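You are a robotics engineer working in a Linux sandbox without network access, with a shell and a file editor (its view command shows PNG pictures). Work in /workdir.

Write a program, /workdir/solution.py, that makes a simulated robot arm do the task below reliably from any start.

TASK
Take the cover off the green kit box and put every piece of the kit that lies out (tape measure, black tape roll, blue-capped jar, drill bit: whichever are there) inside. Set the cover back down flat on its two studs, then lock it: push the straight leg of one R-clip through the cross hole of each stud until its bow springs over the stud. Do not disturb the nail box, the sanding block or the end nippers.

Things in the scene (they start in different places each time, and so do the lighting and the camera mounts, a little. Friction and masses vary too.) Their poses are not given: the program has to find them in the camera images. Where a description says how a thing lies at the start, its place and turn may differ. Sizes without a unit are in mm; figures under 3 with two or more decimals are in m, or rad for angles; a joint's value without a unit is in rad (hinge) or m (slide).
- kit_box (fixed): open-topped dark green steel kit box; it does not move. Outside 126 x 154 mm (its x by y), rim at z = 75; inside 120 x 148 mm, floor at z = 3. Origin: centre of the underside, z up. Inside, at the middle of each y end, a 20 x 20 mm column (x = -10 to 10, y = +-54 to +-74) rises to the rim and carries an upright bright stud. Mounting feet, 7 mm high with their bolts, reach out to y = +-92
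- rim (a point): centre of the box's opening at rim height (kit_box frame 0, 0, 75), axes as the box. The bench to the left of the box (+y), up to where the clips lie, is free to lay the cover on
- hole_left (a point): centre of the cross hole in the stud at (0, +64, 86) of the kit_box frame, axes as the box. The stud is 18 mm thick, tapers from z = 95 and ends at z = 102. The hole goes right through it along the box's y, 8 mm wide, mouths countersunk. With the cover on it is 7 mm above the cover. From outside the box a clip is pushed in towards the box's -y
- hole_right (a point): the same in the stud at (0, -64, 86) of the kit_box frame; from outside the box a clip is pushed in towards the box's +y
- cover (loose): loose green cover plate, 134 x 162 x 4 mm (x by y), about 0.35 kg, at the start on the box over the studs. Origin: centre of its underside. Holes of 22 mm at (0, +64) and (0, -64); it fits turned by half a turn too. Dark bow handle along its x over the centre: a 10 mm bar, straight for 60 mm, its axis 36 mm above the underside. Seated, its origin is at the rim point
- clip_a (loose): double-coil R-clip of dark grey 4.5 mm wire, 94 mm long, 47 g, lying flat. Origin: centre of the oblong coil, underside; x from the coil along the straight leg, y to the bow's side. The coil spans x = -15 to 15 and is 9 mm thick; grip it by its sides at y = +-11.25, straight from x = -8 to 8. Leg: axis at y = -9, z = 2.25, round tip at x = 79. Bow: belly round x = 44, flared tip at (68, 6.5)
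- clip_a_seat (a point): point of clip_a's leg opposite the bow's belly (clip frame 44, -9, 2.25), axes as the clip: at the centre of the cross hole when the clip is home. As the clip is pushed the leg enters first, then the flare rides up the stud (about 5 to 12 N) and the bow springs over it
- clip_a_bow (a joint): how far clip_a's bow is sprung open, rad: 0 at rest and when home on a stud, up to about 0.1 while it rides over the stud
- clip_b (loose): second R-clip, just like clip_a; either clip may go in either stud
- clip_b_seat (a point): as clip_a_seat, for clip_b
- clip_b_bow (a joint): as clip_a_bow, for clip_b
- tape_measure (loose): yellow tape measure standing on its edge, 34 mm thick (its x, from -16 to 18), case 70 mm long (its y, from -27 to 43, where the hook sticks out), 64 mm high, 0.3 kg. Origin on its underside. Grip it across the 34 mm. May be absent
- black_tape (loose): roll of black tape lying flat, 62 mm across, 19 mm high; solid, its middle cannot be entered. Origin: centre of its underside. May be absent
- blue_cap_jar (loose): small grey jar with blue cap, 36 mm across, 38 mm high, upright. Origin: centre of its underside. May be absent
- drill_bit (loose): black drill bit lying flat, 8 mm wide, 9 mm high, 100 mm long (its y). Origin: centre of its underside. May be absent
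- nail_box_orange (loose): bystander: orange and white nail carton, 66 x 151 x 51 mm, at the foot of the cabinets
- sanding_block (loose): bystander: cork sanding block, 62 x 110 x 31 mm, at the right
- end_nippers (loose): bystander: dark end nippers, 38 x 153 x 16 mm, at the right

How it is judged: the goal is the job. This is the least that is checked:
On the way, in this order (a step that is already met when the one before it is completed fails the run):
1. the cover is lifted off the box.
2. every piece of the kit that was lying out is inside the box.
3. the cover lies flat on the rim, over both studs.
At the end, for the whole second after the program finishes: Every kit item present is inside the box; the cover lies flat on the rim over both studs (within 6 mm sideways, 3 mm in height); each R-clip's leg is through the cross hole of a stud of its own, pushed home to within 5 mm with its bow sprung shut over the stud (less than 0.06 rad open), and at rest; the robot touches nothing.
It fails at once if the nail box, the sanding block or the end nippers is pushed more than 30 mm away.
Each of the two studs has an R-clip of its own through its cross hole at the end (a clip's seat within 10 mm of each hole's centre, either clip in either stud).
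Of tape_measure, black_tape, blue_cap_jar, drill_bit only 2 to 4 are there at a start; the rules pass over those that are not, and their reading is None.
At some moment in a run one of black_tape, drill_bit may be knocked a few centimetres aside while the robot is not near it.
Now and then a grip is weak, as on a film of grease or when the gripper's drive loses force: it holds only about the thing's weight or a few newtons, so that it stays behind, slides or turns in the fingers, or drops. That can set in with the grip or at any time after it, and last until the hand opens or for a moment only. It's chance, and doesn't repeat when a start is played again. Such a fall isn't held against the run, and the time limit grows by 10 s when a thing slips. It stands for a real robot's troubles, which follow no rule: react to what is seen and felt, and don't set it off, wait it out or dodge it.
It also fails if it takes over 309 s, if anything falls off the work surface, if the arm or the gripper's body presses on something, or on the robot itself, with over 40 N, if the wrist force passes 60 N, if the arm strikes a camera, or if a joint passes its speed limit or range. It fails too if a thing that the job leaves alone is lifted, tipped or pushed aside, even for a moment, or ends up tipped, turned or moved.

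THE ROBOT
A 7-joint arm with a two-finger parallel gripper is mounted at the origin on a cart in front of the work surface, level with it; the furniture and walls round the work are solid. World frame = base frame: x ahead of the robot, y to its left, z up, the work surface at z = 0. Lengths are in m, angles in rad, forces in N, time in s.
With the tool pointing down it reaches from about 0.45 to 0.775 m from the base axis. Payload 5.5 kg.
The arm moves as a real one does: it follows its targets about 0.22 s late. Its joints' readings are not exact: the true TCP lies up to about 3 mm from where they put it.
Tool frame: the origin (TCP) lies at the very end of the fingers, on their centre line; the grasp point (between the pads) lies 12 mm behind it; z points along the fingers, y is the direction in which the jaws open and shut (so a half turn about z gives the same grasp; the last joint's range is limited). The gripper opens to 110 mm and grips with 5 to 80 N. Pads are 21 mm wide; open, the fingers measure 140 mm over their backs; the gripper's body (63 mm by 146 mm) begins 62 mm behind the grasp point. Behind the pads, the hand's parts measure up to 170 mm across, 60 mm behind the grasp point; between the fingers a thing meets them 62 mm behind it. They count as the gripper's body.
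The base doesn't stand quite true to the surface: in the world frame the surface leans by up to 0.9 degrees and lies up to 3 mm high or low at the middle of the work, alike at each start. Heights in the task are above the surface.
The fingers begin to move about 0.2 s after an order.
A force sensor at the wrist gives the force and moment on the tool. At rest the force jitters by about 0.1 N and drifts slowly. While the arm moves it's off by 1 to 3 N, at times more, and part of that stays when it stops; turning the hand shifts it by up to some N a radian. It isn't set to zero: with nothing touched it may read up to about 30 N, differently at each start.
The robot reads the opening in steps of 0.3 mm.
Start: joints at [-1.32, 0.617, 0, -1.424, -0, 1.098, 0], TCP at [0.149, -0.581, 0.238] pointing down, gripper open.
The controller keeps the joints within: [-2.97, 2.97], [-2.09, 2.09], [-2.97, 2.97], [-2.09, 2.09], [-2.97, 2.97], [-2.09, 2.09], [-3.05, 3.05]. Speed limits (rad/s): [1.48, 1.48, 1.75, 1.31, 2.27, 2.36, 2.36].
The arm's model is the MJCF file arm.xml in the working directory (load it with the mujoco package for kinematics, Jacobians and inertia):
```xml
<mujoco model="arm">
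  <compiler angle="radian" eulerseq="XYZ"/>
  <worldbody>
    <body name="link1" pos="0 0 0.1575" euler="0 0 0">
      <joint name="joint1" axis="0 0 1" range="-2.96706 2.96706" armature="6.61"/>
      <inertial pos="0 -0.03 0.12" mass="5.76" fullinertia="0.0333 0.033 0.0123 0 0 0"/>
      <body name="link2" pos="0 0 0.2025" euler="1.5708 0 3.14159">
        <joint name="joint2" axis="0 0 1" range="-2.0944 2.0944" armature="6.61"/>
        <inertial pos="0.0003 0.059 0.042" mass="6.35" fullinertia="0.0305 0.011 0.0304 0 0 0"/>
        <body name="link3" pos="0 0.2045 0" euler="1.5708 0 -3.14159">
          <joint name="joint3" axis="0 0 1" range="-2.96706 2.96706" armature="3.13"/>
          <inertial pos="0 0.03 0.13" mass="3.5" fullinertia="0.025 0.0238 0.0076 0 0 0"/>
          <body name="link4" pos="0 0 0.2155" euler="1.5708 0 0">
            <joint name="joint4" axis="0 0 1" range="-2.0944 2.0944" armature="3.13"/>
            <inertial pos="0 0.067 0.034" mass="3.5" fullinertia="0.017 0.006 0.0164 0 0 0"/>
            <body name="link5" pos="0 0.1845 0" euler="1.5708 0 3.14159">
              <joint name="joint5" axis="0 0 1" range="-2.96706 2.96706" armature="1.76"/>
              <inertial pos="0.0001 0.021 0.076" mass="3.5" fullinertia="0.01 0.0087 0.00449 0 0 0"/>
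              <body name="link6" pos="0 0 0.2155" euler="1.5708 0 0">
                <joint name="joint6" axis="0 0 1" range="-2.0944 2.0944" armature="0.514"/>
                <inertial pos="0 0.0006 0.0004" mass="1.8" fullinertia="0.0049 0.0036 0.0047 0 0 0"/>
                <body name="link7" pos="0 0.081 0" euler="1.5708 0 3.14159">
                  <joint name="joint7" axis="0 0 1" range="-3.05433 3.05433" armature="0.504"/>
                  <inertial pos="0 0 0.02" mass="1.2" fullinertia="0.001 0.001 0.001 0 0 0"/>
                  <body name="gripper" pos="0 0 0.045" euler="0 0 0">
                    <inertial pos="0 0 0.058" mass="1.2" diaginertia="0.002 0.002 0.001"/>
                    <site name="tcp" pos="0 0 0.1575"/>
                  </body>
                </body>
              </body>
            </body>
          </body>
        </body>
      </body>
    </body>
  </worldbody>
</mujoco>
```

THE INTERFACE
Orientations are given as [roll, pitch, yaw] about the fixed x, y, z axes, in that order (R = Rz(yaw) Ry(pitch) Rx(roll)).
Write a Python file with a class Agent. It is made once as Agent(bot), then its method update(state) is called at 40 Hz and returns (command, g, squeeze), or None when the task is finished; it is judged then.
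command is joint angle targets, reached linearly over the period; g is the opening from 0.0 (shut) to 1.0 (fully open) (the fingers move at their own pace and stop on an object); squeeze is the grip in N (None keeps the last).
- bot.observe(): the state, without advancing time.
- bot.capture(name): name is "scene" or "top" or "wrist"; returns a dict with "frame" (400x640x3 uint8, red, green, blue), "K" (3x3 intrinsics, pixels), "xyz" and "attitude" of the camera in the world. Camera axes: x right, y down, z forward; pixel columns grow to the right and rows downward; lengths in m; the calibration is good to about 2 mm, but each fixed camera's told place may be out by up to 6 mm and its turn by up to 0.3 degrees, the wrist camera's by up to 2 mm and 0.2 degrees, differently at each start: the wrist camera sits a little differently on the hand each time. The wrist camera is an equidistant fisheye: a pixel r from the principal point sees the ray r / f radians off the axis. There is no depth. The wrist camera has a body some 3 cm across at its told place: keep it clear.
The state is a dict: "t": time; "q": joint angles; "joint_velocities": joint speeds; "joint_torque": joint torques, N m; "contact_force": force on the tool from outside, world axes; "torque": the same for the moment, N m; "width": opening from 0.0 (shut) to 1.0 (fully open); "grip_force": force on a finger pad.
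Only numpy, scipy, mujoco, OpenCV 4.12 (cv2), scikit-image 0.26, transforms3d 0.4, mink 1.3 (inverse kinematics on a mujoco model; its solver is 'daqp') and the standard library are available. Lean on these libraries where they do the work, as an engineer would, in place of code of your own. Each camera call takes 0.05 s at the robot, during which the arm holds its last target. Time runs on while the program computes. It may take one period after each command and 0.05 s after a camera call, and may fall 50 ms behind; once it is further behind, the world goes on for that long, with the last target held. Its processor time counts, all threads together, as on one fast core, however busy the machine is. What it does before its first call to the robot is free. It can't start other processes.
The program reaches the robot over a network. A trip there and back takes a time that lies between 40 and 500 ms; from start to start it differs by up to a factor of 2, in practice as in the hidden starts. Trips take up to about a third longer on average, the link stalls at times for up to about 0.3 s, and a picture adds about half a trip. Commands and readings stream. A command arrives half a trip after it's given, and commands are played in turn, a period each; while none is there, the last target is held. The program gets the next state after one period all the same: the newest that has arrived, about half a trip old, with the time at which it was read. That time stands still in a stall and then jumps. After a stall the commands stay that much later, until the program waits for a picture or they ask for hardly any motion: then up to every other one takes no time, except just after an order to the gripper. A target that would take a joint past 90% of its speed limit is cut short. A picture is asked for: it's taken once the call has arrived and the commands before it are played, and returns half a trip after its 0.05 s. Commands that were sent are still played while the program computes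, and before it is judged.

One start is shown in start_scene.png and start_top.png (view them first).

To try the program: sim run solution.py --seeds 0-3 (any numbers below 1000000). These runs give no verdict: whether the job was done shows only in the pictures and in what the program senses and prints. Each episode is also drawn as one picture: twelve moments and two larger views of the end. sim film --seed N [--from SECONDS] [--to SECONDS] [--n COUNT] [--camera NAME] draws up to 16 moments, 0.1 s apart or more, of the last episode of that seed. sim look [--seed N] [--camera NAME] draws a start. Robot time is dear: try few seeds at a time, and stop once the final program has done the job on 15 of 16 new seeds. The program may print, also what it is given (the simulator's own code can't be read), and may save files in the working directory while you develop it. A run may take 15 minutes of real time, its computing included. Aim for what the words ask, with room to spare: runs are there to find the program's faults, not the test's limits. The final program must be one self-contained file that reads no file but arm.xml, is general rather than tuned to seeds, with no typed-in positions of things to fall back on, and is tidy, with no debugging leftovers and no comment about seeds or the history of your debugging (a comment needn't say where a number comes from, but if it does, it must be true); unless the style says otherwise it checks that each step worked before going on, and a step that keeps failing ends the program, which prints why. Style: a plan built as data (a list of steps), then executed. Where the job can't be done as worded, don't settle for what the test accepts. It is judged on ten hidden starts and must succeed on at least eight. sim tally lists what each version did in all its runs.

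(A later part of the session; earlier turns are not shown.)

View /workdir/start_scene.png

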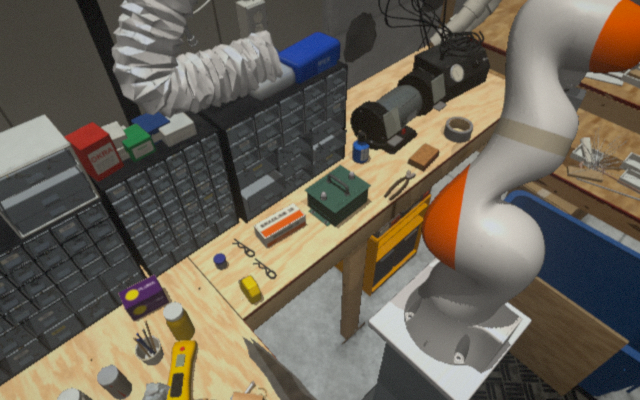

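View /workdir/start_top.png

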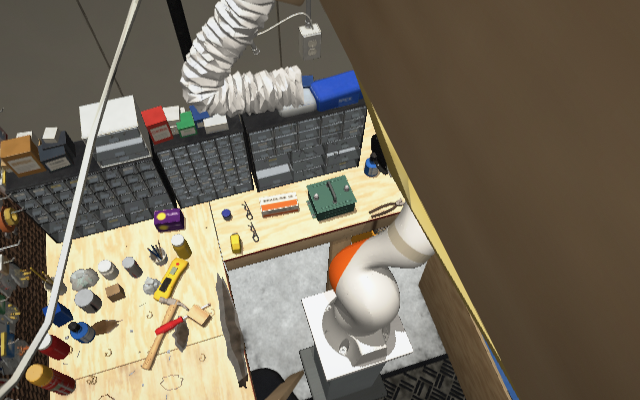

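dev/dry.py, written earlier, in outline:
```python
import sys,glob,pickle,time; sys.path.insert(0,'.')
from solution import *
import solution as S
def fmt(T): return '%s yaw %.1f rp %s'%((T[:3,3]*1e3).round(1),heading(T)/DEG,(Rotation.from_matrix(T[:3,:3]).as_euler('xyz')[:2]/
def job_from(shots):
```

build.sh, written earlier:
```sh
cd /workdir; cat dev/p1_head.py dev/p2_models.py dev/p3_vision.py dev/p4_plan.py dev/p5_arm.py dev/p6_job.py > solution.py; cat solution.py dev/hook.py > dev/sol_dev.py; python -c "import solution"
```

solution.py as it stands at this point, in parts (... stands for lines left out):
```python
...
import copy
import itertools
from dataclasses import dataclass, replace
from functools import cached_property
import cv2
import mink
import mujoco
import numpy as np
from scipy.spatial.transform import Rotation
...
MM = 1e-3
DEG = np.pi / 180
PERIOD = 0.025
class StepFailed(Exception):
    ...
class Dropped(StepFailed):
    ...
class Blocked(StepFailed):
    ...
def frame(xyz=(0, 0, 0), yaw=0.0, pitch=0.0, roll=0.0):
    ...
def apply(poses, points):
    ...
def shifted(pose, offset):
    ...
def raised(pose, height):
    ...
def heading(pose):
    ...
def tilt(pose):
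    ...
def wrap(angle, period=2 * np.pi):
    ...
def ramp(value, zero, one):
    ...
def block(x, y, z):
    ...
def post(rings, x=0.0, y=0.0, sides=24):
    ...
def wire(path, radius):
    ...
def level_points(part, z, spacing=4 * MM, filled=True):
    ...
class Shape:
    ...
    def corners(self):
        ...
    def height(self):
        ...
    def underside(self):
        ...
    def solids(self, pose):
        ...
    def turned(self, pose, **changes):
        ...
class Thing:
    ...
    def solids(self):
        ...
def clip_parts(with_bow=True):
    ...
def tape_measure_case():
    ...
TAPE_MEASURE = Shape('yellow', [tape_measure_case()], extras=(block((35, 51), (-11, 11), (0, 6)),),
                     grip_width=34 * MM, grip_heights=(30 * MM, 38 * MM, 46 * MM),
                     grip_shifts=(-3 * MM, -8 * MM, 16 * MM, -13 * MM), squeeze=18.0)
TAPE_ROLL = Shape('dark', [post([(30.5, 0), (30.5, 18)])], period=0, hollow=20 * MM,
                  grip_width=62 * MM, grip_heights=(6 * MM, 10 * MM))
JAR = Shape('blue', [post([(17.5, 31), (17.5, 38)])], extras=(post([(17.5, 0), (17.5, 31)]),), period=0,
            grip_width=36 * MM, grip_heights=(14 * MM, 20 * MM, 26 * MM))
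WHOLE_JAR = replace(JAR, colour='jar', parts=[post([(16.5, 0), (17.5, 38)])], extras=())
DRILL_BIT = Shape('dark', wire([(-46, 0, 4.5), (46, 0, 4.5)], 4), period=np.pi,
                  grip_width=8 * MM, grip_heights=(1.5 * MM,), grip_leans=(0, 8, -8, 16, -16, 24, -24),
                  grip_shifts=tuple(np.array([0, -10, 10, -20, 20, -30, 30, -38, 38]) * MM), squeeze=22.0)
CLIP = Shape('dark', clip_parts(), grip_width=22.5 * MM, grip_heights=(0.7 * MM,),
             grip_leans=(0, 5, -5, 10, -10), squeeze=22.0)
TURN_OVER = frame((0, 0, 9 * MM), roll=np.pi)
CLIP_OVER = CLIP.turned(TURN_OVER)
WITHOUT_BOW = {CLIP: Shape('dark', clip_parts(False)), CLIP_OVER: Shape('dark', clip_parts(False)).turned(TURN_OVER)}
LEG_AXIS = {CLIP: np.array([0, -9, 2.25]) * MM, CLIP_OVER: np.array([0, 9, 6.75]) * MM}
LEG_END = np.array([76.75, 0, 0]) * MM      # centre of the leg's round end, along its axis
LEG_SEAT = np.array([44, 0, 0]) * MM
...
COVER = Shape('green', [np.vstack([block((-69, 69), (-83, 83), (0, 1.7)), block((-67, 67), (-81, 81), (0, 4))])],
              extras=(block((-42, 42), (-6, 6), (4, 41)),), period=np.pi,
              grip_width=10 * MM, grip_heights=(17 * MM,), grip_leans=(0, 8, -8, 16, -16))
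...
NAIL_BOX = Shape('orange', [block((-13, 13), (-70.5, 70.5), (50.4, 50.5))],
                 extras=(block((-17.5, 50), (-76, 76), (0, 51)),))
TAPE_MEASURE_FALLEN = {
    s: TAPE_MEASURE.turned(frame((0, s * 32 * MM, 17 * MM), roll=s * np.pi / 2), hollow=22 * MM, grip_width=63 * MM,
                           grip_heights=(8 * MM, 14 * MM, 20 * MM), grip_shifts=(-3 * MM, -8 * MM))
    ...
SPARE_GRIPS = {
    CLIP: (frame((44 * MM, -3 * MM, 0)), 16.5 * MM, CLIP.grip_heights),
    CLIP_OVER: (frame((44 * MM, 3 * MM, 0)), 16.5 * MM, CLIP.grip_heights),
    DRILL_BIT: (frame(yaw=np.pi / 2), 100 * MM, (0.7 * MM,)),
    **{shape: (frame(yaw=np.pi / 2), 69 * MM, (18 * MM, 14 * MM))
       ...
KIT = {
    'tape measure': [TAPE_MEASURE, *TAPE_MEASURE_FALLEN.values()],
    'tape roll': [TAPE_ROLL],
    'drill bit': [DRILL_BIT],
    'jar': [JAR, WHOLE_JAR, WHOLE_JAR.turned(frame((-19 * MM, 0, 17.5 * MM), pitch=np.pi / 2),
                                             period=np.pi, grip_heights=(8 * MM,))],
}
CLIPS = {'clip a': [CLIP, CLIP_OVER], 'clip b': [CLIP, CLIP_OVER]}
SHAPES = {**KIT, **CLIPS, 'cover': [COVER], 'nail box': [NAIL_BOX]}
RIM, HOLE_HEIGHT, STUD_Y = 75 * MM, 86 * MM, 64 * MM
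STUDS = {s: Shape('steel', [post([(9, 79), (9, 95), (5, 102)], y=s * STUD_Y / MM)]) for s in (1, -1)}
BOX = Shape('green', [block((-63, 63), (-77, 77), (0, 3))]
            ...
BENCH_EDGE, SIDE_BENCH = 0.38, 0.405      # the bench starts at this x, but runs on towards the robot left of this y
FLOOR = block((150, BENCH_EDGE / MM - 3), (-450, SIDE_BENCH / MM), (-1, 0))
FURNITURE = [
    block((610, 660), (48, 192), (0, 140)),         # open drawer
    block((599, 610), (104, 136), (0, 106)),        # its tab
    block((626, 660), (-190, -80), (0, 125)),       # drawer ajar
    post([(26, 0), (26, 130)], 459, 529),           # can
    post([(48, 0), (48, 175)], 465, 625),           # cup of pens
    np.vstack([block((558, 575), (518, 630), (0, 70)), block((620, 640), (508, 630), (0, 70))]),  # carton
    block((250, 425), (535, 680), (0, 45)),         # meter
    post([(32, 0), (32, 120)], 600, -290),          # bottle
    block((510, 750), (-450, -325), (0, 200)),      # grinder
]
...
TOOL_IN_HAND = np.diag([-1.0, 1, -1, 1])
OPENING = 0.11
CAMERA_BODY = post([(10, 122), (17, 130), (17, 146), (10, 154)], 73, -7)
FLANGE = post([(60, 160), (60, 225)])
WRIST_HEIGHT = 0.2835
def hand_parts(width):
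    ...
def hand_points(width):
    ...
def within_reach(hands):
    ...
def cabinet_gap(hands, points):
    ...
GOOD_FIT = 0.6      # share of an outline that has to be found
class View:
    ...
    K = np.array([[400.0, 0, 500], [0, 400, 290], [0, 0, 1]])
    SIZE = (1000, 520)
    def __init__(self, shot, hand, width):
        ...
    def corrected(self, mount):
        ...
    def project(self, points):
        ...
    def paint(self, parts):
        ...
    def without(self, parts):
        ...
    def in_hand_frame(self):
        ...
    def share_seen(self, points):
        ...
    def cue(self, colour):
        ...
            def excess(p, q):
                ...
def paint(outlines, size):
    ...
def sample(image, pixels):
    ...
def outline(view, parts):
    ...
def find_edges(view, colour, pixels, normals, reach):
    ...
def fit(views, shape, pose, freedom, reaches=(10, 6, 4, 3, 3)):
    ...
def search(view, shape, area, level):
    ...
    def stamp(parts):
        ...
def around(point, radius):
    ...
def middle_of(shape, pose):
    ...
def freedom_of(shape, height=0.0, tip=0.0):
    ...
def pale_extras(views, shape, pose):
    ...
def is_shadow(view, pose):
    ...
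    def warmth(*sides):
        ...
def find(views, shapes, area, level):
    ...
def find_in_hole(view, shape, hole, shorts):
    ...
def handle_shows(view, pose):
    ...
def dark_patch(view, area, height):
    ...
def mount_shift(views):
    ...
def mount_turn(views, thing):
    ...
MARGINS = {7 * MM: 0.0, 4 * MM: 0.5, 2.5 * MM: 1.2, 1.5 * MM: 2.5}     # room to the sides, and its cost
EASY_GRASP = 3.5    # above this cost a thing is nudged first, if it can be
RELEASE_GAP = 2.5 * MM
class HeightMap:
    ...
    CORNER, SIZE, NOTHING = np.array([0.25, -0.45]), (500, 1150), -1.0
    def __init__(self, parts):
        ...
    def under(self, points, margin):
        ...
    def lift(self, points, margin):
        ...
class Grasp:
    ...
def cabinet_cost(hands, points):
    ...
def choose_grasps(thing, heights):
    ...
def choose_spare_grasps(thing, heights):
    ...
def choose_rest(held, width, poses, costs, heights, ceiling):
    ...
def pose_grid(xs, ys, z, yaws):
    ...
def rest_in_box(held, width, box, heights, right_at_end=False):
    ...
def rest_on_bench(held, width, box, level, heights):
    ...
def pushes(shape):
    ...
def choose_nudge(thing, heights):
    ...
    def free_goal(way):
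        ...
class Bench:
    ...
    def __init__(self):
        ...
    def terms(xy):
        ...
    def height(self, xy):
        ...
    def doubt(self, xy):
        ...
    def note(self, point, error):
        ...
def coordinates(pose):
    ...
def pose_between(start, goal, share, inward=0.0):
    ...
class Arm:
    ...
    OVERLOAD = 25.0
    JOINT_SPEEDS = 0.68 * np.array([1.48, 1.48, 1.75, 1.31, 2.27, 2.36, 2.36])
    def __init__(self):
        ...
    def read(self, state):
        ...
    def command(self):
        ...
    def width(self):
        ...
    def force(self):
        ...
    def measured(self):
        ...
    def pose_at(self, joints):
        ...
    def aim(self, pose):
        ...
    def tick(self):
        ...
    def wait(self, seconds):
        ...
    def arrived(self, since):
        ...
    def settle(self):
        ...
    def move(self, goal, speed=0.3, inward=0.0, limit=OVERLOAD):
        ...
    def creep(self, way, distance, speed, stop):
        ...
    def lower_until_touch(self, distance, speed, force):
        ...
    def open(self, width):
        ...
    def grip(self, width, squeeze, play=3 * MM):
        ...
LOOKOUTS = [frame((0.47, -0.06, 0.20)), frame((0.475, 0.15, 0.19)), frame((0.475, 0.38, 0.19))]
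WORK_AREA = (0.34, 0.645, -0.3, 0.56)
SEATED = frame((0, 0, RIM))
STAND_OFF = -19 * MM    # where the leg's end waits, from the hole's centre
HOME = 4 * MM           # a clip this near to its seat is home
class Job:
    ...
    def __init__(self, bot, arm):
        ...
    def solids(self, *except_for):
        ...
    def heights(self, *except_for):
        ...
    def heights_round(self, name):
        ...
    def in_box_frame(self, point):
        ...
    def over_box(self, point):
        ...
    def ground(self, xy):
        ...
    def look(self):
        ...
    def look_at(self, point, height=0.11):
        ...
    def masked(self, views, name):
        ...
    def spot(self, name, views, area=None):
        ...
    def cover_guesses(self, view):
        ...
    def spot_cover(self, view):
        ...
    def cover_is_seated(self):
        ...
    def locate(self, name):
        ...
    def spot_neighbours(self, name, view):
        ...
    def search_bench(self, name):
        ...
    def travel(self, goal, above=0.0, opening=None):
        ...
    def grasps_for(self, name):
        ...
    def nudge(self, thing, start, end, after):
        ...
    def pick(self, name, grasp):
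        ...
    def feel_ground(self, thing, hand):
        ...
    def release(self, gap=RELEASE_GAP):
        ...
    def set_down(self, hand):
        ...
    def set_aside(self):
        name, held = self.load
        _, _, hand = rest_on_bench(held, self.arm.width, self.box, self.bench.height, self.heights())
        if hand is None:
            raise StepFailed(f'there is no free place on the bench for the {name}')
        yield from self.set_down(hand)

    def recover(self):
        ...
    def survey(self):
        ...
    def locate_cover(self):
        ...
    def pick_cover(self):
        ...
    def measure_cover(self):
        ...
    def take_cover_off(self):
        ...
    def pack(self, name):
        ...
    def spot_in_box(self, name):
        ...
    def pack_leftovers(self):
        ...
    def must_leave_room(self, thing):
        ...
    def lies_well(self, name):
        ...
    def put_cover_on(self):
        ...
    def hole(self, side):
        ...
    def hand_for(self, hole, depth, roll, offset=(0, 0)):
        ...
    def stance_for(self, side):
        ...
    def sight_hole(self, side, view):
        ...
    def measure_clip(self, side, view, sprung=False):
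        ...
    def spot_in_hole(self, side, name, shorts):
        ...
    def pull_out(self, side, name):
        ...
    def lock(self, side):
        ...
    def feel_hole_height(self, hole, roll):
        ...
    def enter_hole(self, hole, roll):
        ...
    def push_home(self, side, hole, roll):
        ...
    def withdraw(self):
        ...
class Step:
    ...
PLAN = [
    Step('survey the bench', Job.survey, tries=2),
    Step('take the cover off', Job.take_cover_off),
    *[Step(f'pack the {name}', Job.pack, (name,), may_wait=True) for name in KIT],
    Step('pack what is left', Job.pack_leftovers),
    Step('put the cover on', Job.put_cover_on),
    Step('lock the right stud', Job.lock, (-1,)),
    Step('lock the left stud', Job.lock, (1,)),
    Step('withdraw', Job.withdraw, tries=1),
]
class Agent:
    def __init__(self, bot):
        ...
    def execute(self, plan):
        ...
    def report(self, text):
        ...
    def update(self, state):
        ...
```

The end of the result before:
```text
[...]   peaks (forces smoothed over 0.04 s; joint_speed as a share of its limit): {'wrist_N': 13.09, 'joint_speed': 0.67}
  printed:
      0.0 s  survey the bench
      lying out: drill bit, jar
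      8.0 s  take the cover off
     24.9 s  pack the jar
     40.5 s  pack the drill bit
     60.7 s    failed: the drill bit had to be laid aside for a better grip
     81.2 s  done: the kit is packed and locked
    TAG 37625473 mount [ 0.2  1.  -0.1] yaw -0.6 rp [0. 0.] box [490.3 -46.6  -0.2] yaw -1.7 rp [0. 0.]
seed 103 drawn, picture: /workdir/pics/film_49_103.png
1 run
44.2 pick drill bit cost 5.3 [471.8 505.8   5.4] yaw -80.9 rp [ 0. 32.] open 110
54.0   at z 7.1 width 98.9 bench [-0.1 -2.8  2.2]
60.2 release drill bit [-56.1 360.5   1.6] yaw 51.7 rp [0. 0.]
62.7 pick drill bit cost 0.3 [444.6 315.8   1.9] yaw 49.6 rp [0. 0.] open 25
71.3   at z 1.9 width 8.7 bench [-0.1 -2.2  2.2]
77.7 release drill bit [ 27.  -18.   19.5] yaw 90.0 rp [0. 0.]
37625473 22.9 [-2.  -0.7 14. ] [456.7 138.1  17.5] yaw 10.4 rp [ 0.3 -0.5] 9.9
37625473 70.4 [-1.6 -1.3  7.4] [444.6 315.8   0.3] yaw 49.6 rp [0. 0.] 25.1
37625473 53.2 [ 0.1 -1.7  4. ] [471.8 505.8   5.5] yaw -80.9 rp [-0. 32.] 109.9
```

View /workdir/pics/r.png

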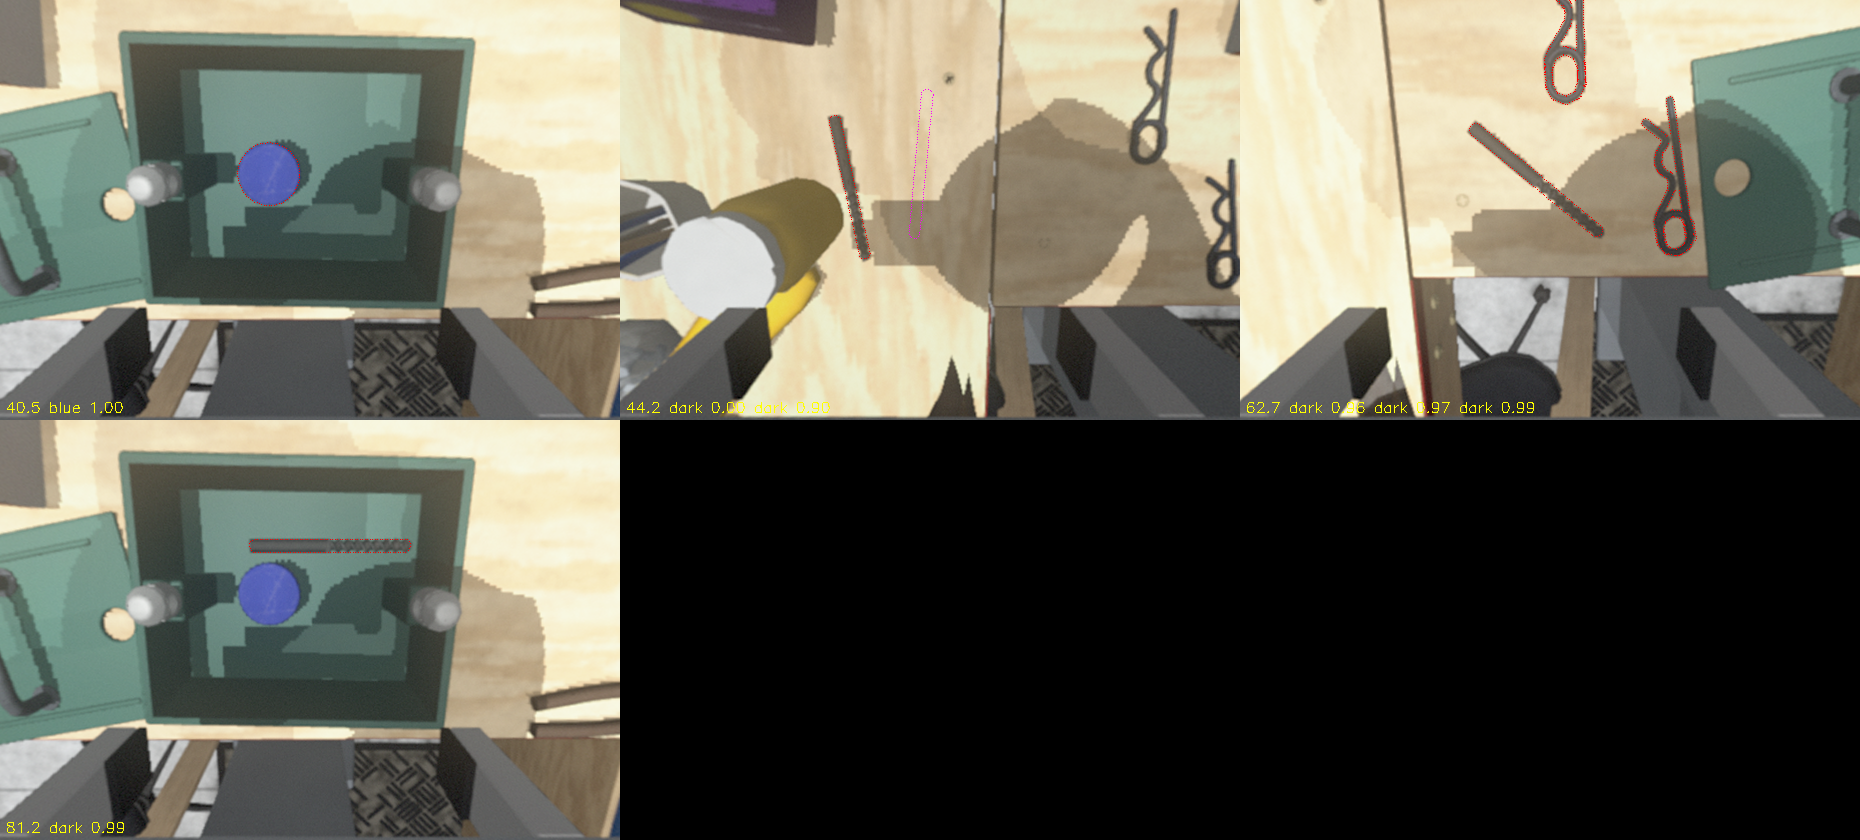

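```bash
cd /workdir && awk 'length>120' solution.py; md5sum solution.py && sim run solution.py --seeds 104-107 2>&1 | tee data/final_b.txt
```

```text
ab6c5970351b3d32c620be89915de7e4  solution.py
seed 104: ran (177.48 s, 4.66 s of it while the program computed)
  peaks (forces smoothed over 0.04 s; joint_speed as a share of its limit): {'wrist_N': 9.68, 'joint_speed': 0.67}
  printed:
      0.0 s  survey the bench
      lying out: drill bit, tape measure, tape roll
      8.1 s  take the cover off
     26.5 s  pack the tape measure
     40.7 s  pack the tape roll
     60.6 s  pack the drill bit
     83.3 s  pack the jar
     83.3 s  pack what is left
     86.5 s  put the cover on
    103.1 s  lock the right stud
      the clip is 0.6 mm from home
    136.3 s  lock the left stud
      the clip is 1.5 mm from home
    172.6 s  withdraw
    176.0 s  done: the kit is packed and locked
seed 105: ran (53.58 s, 3.82 s of it while the program computed)
  peaks (forces smoothed over 0.04 s; joint_speed as a share of its limit): {'wrist_N': 5.12, 'joint_speed': 0.45}
  printed:
      0.0 s  survey the bench
      lying out: drill bit, tape roll
      8.1 s  take the cover off
     18.2 s    failed: there is no free place on the bench for the cover
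      while laying it down: there is no free place on the bench for the cover
     26.4 s    failed: there is no free place on the bench for the cover
      while laying it down: there is no free place on the bench for the cover
     34.5 s    failed: there is no free place on the bench for the cover
      while laying it down: there is no free place on the bench for the cover
     42.5 s    failed: there is no free place on the bench for the cover
      while laying it down: there is no free place on the bench for the cover
     50.6 s    failed: there is no free place on the bench for the cover
      while laying it down: there is no free place on the bench for the cover
     52.1 s  stopped: could not take the cover off
seed 106: ran (53.87 s, 4.48 s of it while the program computed)
  peaks (forces smoothed over 0.04 s; joint_speed as a share of its limit): {'wrist_N': 4.71, 'joint_speed': 0.45}
  printed:
      0.0 s  survey the bench
      lying out: jar, tape roll
      8.0 s  take the cover off
     19.1 s    failed: there is no free place on the bench for the cover
      while laying it down: there is no free place on the bench for the cover
     27.4 s    failed: there is no free place on the bench for the cover
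      while laying it down: there is no free place on the bench for the cover
     35.6 s    failed: there is no free place on the bench for the cover
      while laying it down: there is no free place on the bench for the cover
     43.9 s    failed: there is no free place on the bench for the cover
      while laying it down: there is no free place on the bench for the cover
     51.3 s    failed: the thing has slipped out of the jaws
     52.4 s  stopped: could not take the cover off
seed 107: ran (169.77 s, 5.22 s of it while the program computed)
  peaks (forces smoothed over 0.04 s; joint_speed as a share of its limit): {'wrist_N': 10.04, 'joint_speed': 0.67}
  printed:
      0.0 s  survey the bench
      lying out: drill bit, tape measure, tape roll
      7.8 s  take the cover off
     26.3 s  pack the tape measure
     40.7 s  pack the tape roll
     59.4 s  pack the drill bit
     80.4 s  pack the jar
     80.4 s  pack what is left
     83.9 s  put the cover on
     98.8 s  lock the right stud
      the clip is 0.7 mm from home
    131.9 s  lock the left stud
      the clip is 0.7 mm from home
    165.3 s  withdraw
    168.4 s  done: the kit is packed and locked
seed 104 drawn, picture: /workdir/pics/film_53_104.png
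seed 105 drawn, picture: /workdir/pics/film_53_105.png
seed 106 drawn, picture: /workdir/pics/film_53_106.png
seed 107 drawn, picture: /workdir/pics/film_53_107.png
4 run
```

```bash
cd /workdir && mkdir -p data/surv && cat > dev/test_surv.py <<'E'
E
(cat dev/sol_dev.py dev/inject.py; echo "keep('survey'); FAULTS=[]
def dump(self): pickle.dump(dict(shots=SHOTS),open('data/surv/s_%s.pkl'%TAG,'wb'))") > dev/test_surv.py; sim run dev/test_surv.py --seeds 105,106,20-41 | grep "^seed.*ran\|lying\|TAG\|fail\|stop" | tee data/surv.txt
```

```text
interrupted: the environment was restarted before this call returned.
```

Call bash:
```json
{"restart": true}
```

```bash
cd /workdir; md5sum solution.py; cp solution.py data/solution_ab6c.py; ls data/surv | wc -l; cat data/surv.txt | head; pgrep -af "sim " | head -3; timeout 20 sim tally | tail -8
cat > dev/t_park.py <<'E'
import sys; sys.path.insert(0,'dev')
from dry import *
for f in sorted(glob.glob('data/surv/s_*'))[int(sys.argv[1])::4][:3]:
    try: D=pickle.load(open(f,'rb')); J=job_from([(s['shot'],s['hand'],s['width']) for s in D['shots'][:3]])
    except Exception as e: print(f,e); continue
    J.things.pop('cover'); c,P,h=rest_on_bench(Thing(COVER,frame((0,0,-.017))),.01,J.box,J.bench.height,J.heights())
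    pickle.dump((J.box,[p for p in J.solids()]),open(f.replace('s_','h_').replace('hurv','surv'),'wb'))
    print(f[-12:-4],'park',P is not None and fmt(P),'| box',fmt(J.box),{k:fmt(v.pose)[:32] for k,v in J.things.items() if k in('nail box','clip a','clip b')})
E
for i in 0 1 2 3; do OMP_NUM_THREADS=1 timeout 40 python dev/t_park.py $i 2>&1 | grep -v lying & done; wait
```

```text
ab6c5970351b3d32c620be89915de7e4  solution.py
0
version 18, dev/sol_dev.py: 1 runs, on seeds 12; peak wrist force 33 N, highest fall 8 mm, largest shift of a thing to be left alone 0 mm
version 19, dev/test_stance.py: 1 runs, on seeds 7; peak wrist force 11 N, highest fall 6 mm, largest shift of a thing to be left alone 0 mm
version 20, solution.py: 4 runs, on seeds 100-103; peak wrist force 21 N, highest fall 4 mm, largest shift of a thing to be left alone 0 mm
version 21, dev/test_bit.py: 2 runs, on seeds 100,103; peak wrist force 13 N, highest fall 0 mm, largest shift of a thing to be left alone 0 mm
version 22, dev/test_bit.py: 2 runs, on seeds 102-103; peak wrist force 15 N, highest fall 7 mm, largest shift of a thing to be left alone 0 mm
version 23, dev/test_bit.py: 1 runs, on seeds 103; peak wrist force 13 N, highest fall 7 mm, largest shift of a thing to be left alone 0 mm
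version 24, solution.py as it stands: 4 runs, on seeds 104-107; peak wrist force 10 N, highest fall 30 mm, largest shift of a thing to be left alone 0 mm
version 25, dev/test_surv.py: 4 runs, on seeds 20-21,105-106; peak wrist force 3 N, highest fall 0 mm, largest shift of a thing to be left alone 0 mm
```

```bash
cd /workdir && python - <<'E'
exec(open('dev/ed.py').read())
sub(J,"""        if hand is None:
            raise StepFailed(f'there is no free place""","""        if hand is None and name == 'cover':
            # Where the bare bench is too small, it rests on the flat clips, which are not needed until it is back on.
            _, _, hand = rest_on_bench(held, self.arm.width, self.box, lambda xy: self.bench.height(xy) + CLIP.height,
                                       self.heights(*CLIPS))
        if hand is None:
            raise StepFailed(f'there is no free place""")
E
sh dev/build.sh; awk 'length>120' solution.py; md5sum solution.py; (setsid timeout 660 sim run solution.py --seeds 105,106,108,109 > data/final_c.txt 2>&1; echo FINISHED >> data/final_c.txt) > /dev/null 2>&1 &
```

View /workdir/pics/film_53_105.png

```text
86a122a9ea776f1fd747c623a8f46335  solution.py
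```

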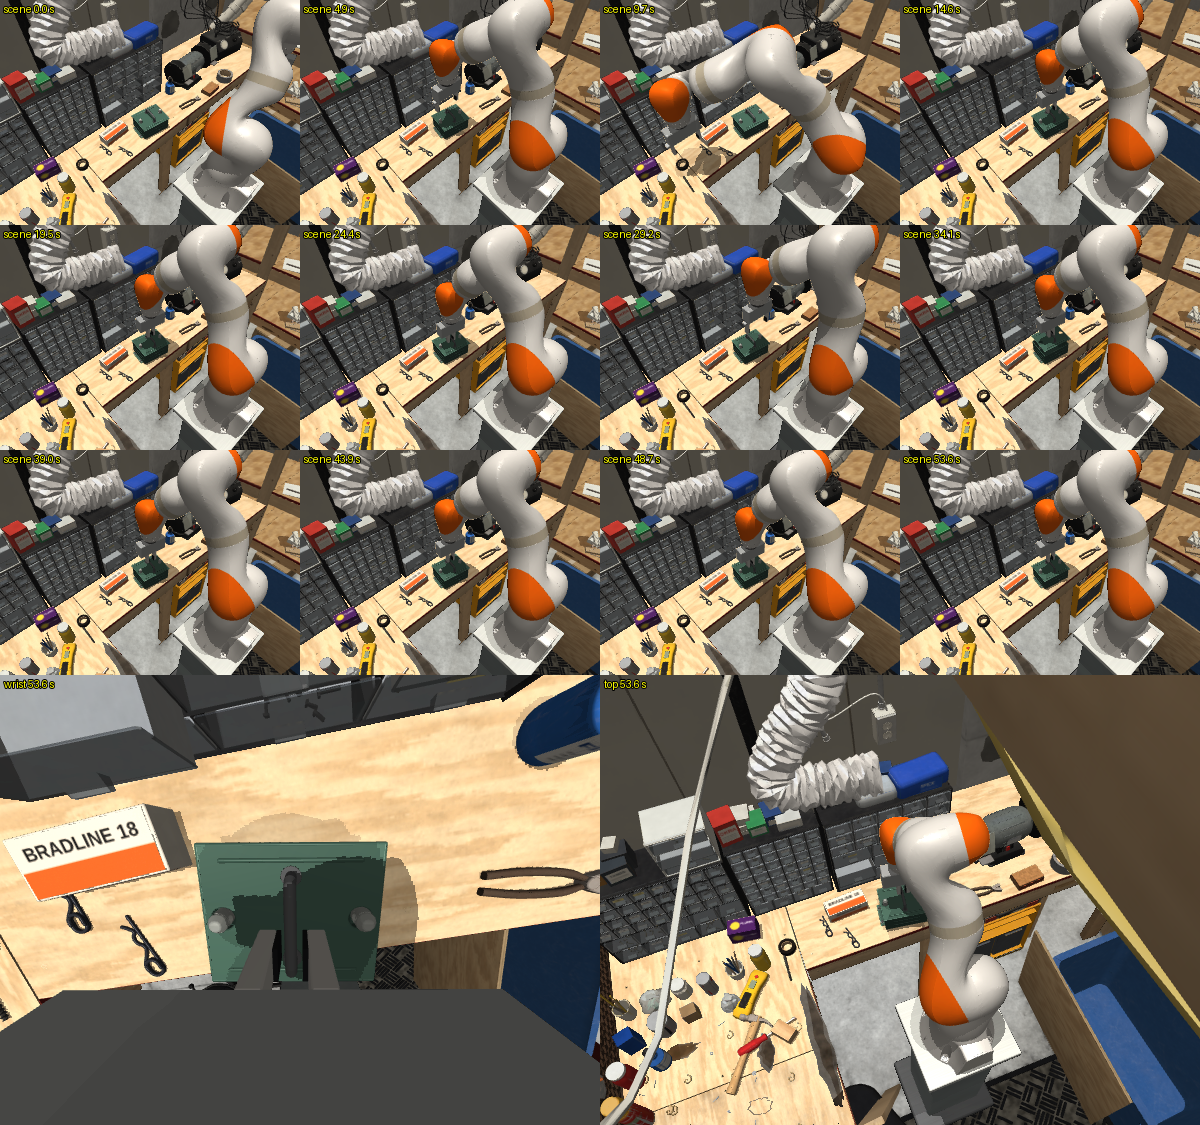

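```bash
cd /workdir && grep -n -i "seed\|debug\|pickle\|open(.*'\|todo" solution.py; grep -n "^import\|^from" solution.py; for i in $(seq 1 125); do grep -q FINISHED data/final_c.txt && break; sleep 5; done; cat data/final_c.txt
```

```text
7:import copy
8:import itertools
9:from dataclasses import dataclass, replace
10:from functools import cached_property
12:import cv2
13:import mink
14:import mujoco
15:import numpy as np
16:from scipy.spatial.transform import Rotation
bash: line 25: setsid: command not found
FINISHED
```

```bash
cd /workdir && timeout 660 sim run solution.py --seeds 105,106,108,109 > data/final_c.txt 2>&1; cat data/final_c.txt; timeout 15 sim tally | tail -2
```

```text
seed 105: ran (160.14 s, 8.08 s of it while the program computed)
  peaks (forces smoothed over 0.04 s; joint_speed as a share of its limit): {'wrist_N': 9.75, 'joint_speed': 0.67}
  printed:
      0.0 s  survey the bench
      lying out: drill bit, tape roll
      8.1 s  take the cover off
     26.2 s  pack the tape measure
     26.2 s  pack the tape roll
     45.6 s  pack the drill bit
     69.0 s  pack the jar
     69.0 s  pack what is left
     71.9 s  put the cover on
     88.2 s  lock the right stud
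      the clip is 0.9 mm from home
    121.7 s  lock the left stud
      the clip is 1.0 mm from home
    155.4 s  withdraw
    158.7 s  done: the kit is packed and locked
seed 106: ran (152.52 s, 6.0 s of it while the program computed)
  peaks (forces smoothed over 0.04 s; joint_speed as a share of its limit): {'wrist_N': 10.18, 'joint_speed': 0.68}
  printed:
      0.0 s  survey the bench
      lying out: jar, tape roll
      8.0 s  take the cover off
     26.4 s  pack the tape measure
     26.4 s  pack the tape roll
     42.0 s  pack the drill bit
     42.0 s  pack the jar
     58.7 s  pack what is left
     61.9 s  put the cover on
     77.5 s  lock the right stud
      the clip is 1.6 mm from home
    112.7 s  lock the left stud
      the clip is 0.7 mm from home
    148.0 s  withdraw
    151.1 s  done: the kit is packed and locked
seed 108: ran (172.42 s, 7.58 s of it while the program computed)
  peaks (forces smoothed over 0.04 s; joint_speed as a share of its limit): {'wrist_N': 25.89, 'joint_speed': 0.68}
  printed:
      0.0 s  survey the bench
      lying out: jar, tape measure, tape roll
      8.1 s  take the cover off
     26.8 s  pack the tape measure
     42.9 s  pack the tape roll
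     61.2 s  pack the drill bit
     61.2 s  pack the jar
     78.9 s  pack what is left
     82.2 s  put the cover on
     99.2 s  lock the right stud
      the clip is 1.3 mm from home
    134.7 s  lock the left stud
      the clip is 1.0 mm from home
    167.7 s  withdraw
    170.9 s  done: the kit is packed and locked
seed 109: ran (173.12 s, 4.6 s of it while the program computed)
  peaks (forces smoothed over 0.04 s; joint_speed as a share of its limit): {'wrist_N': 19.79, 'joint_speed': 0.68}
  printed:
      0.0 s  survey the bench
      lying out: jar, tape measure, tape roll
      8.0 s  take the cover off
     25.5 s  pack the tape measure
     41.3 s  pack the tape roll
     59.5 s  pack the drill bit
     59.5 s  pack the jar
     75.6 s  pack what is left
     78.9 s  put the cover on
     85.7 s    failed: the thing has slipped out of the jaws
    100.9 s  lock the right stud
      the clip is 0.1 mm from home
    134.6 s  lock the left stud
      the clip is 0.8 mm from home
    168.7 s  withdraw
    171.7 s  done: the kit is packed and locked
seed 105 drawn, picture: /workdir/pics/film_61_105.png
seed 106 drawn, picture: /workdir/pics/film_61_106.png
seed 108 drawn, picture: /workdir/pics/film_61_108.png
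seed 109 drawn, picture: /workdir/pics/film_61_109.png
4 run
version 25, dev/test_surv.py: 4 runs, on seeds 20-21,105-106; peak wrist force 3 N, highest fall 0 mm, largest shift of a thing to be left alone 0 mm
version 26, solution.py as it stands: 4 runs, on seeds 105-106,108-109; peak wrist force 26 N, highest fall 8 mm, largest shift of a thing to be left alone 0 mm
```

View /workdir/pics/film_61_105.png

View /workdir/pics/film_61_109.png

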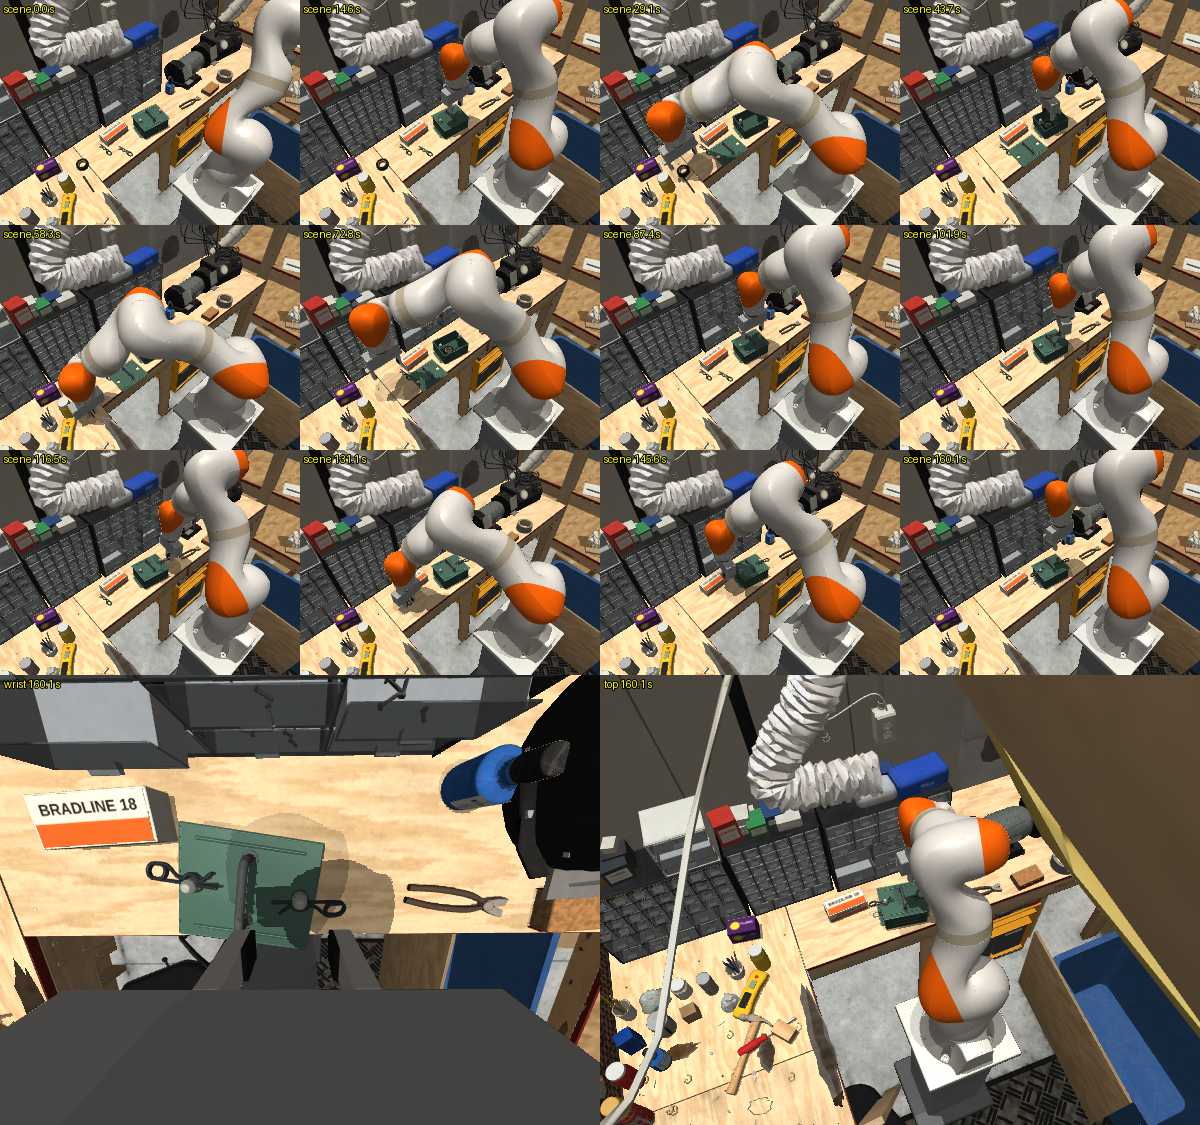

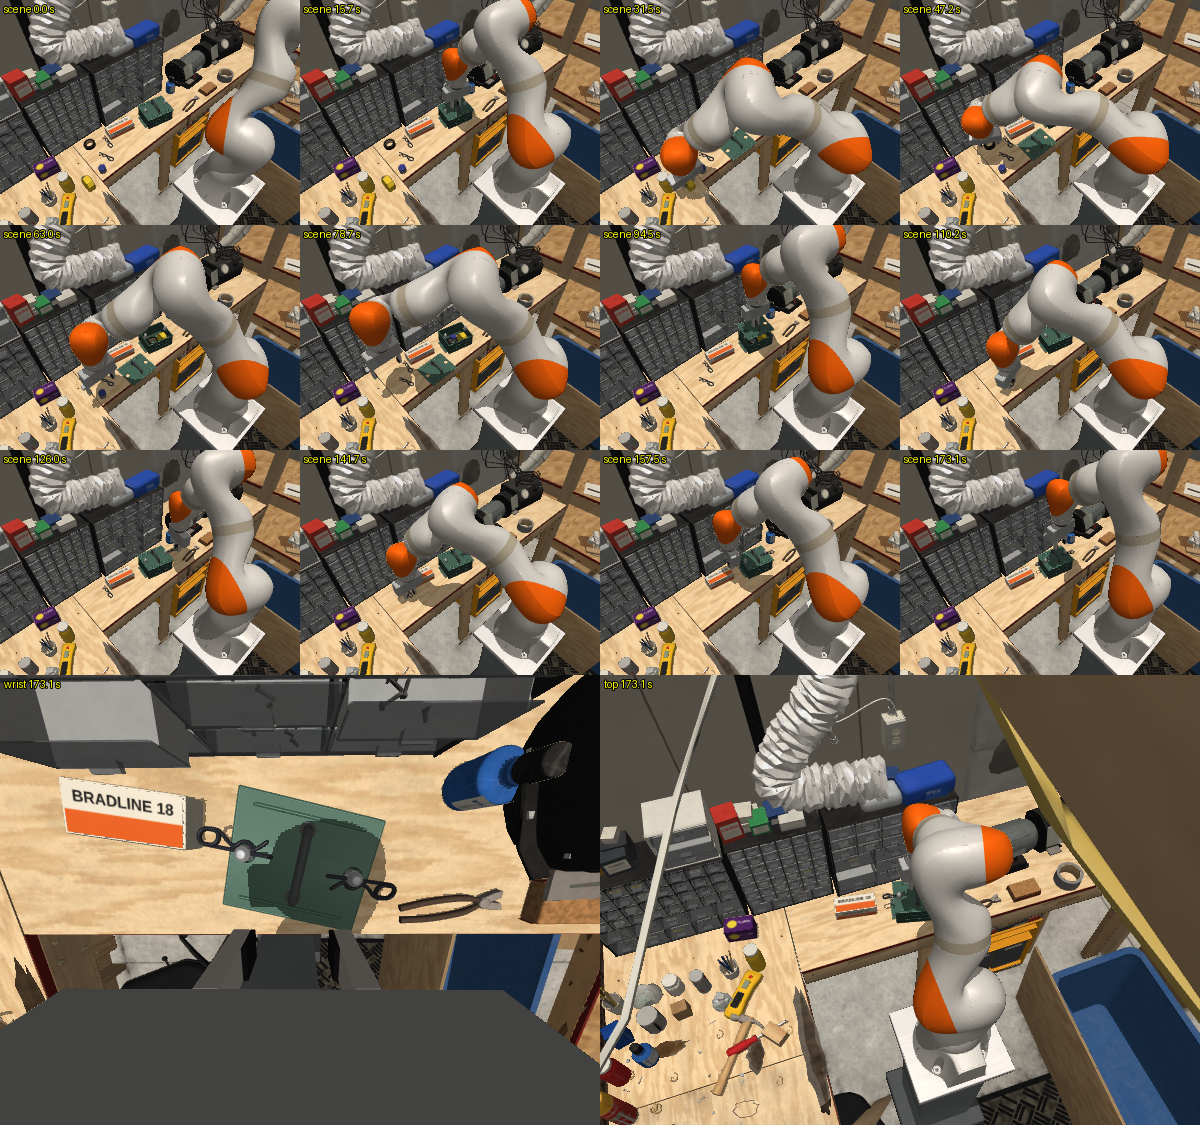

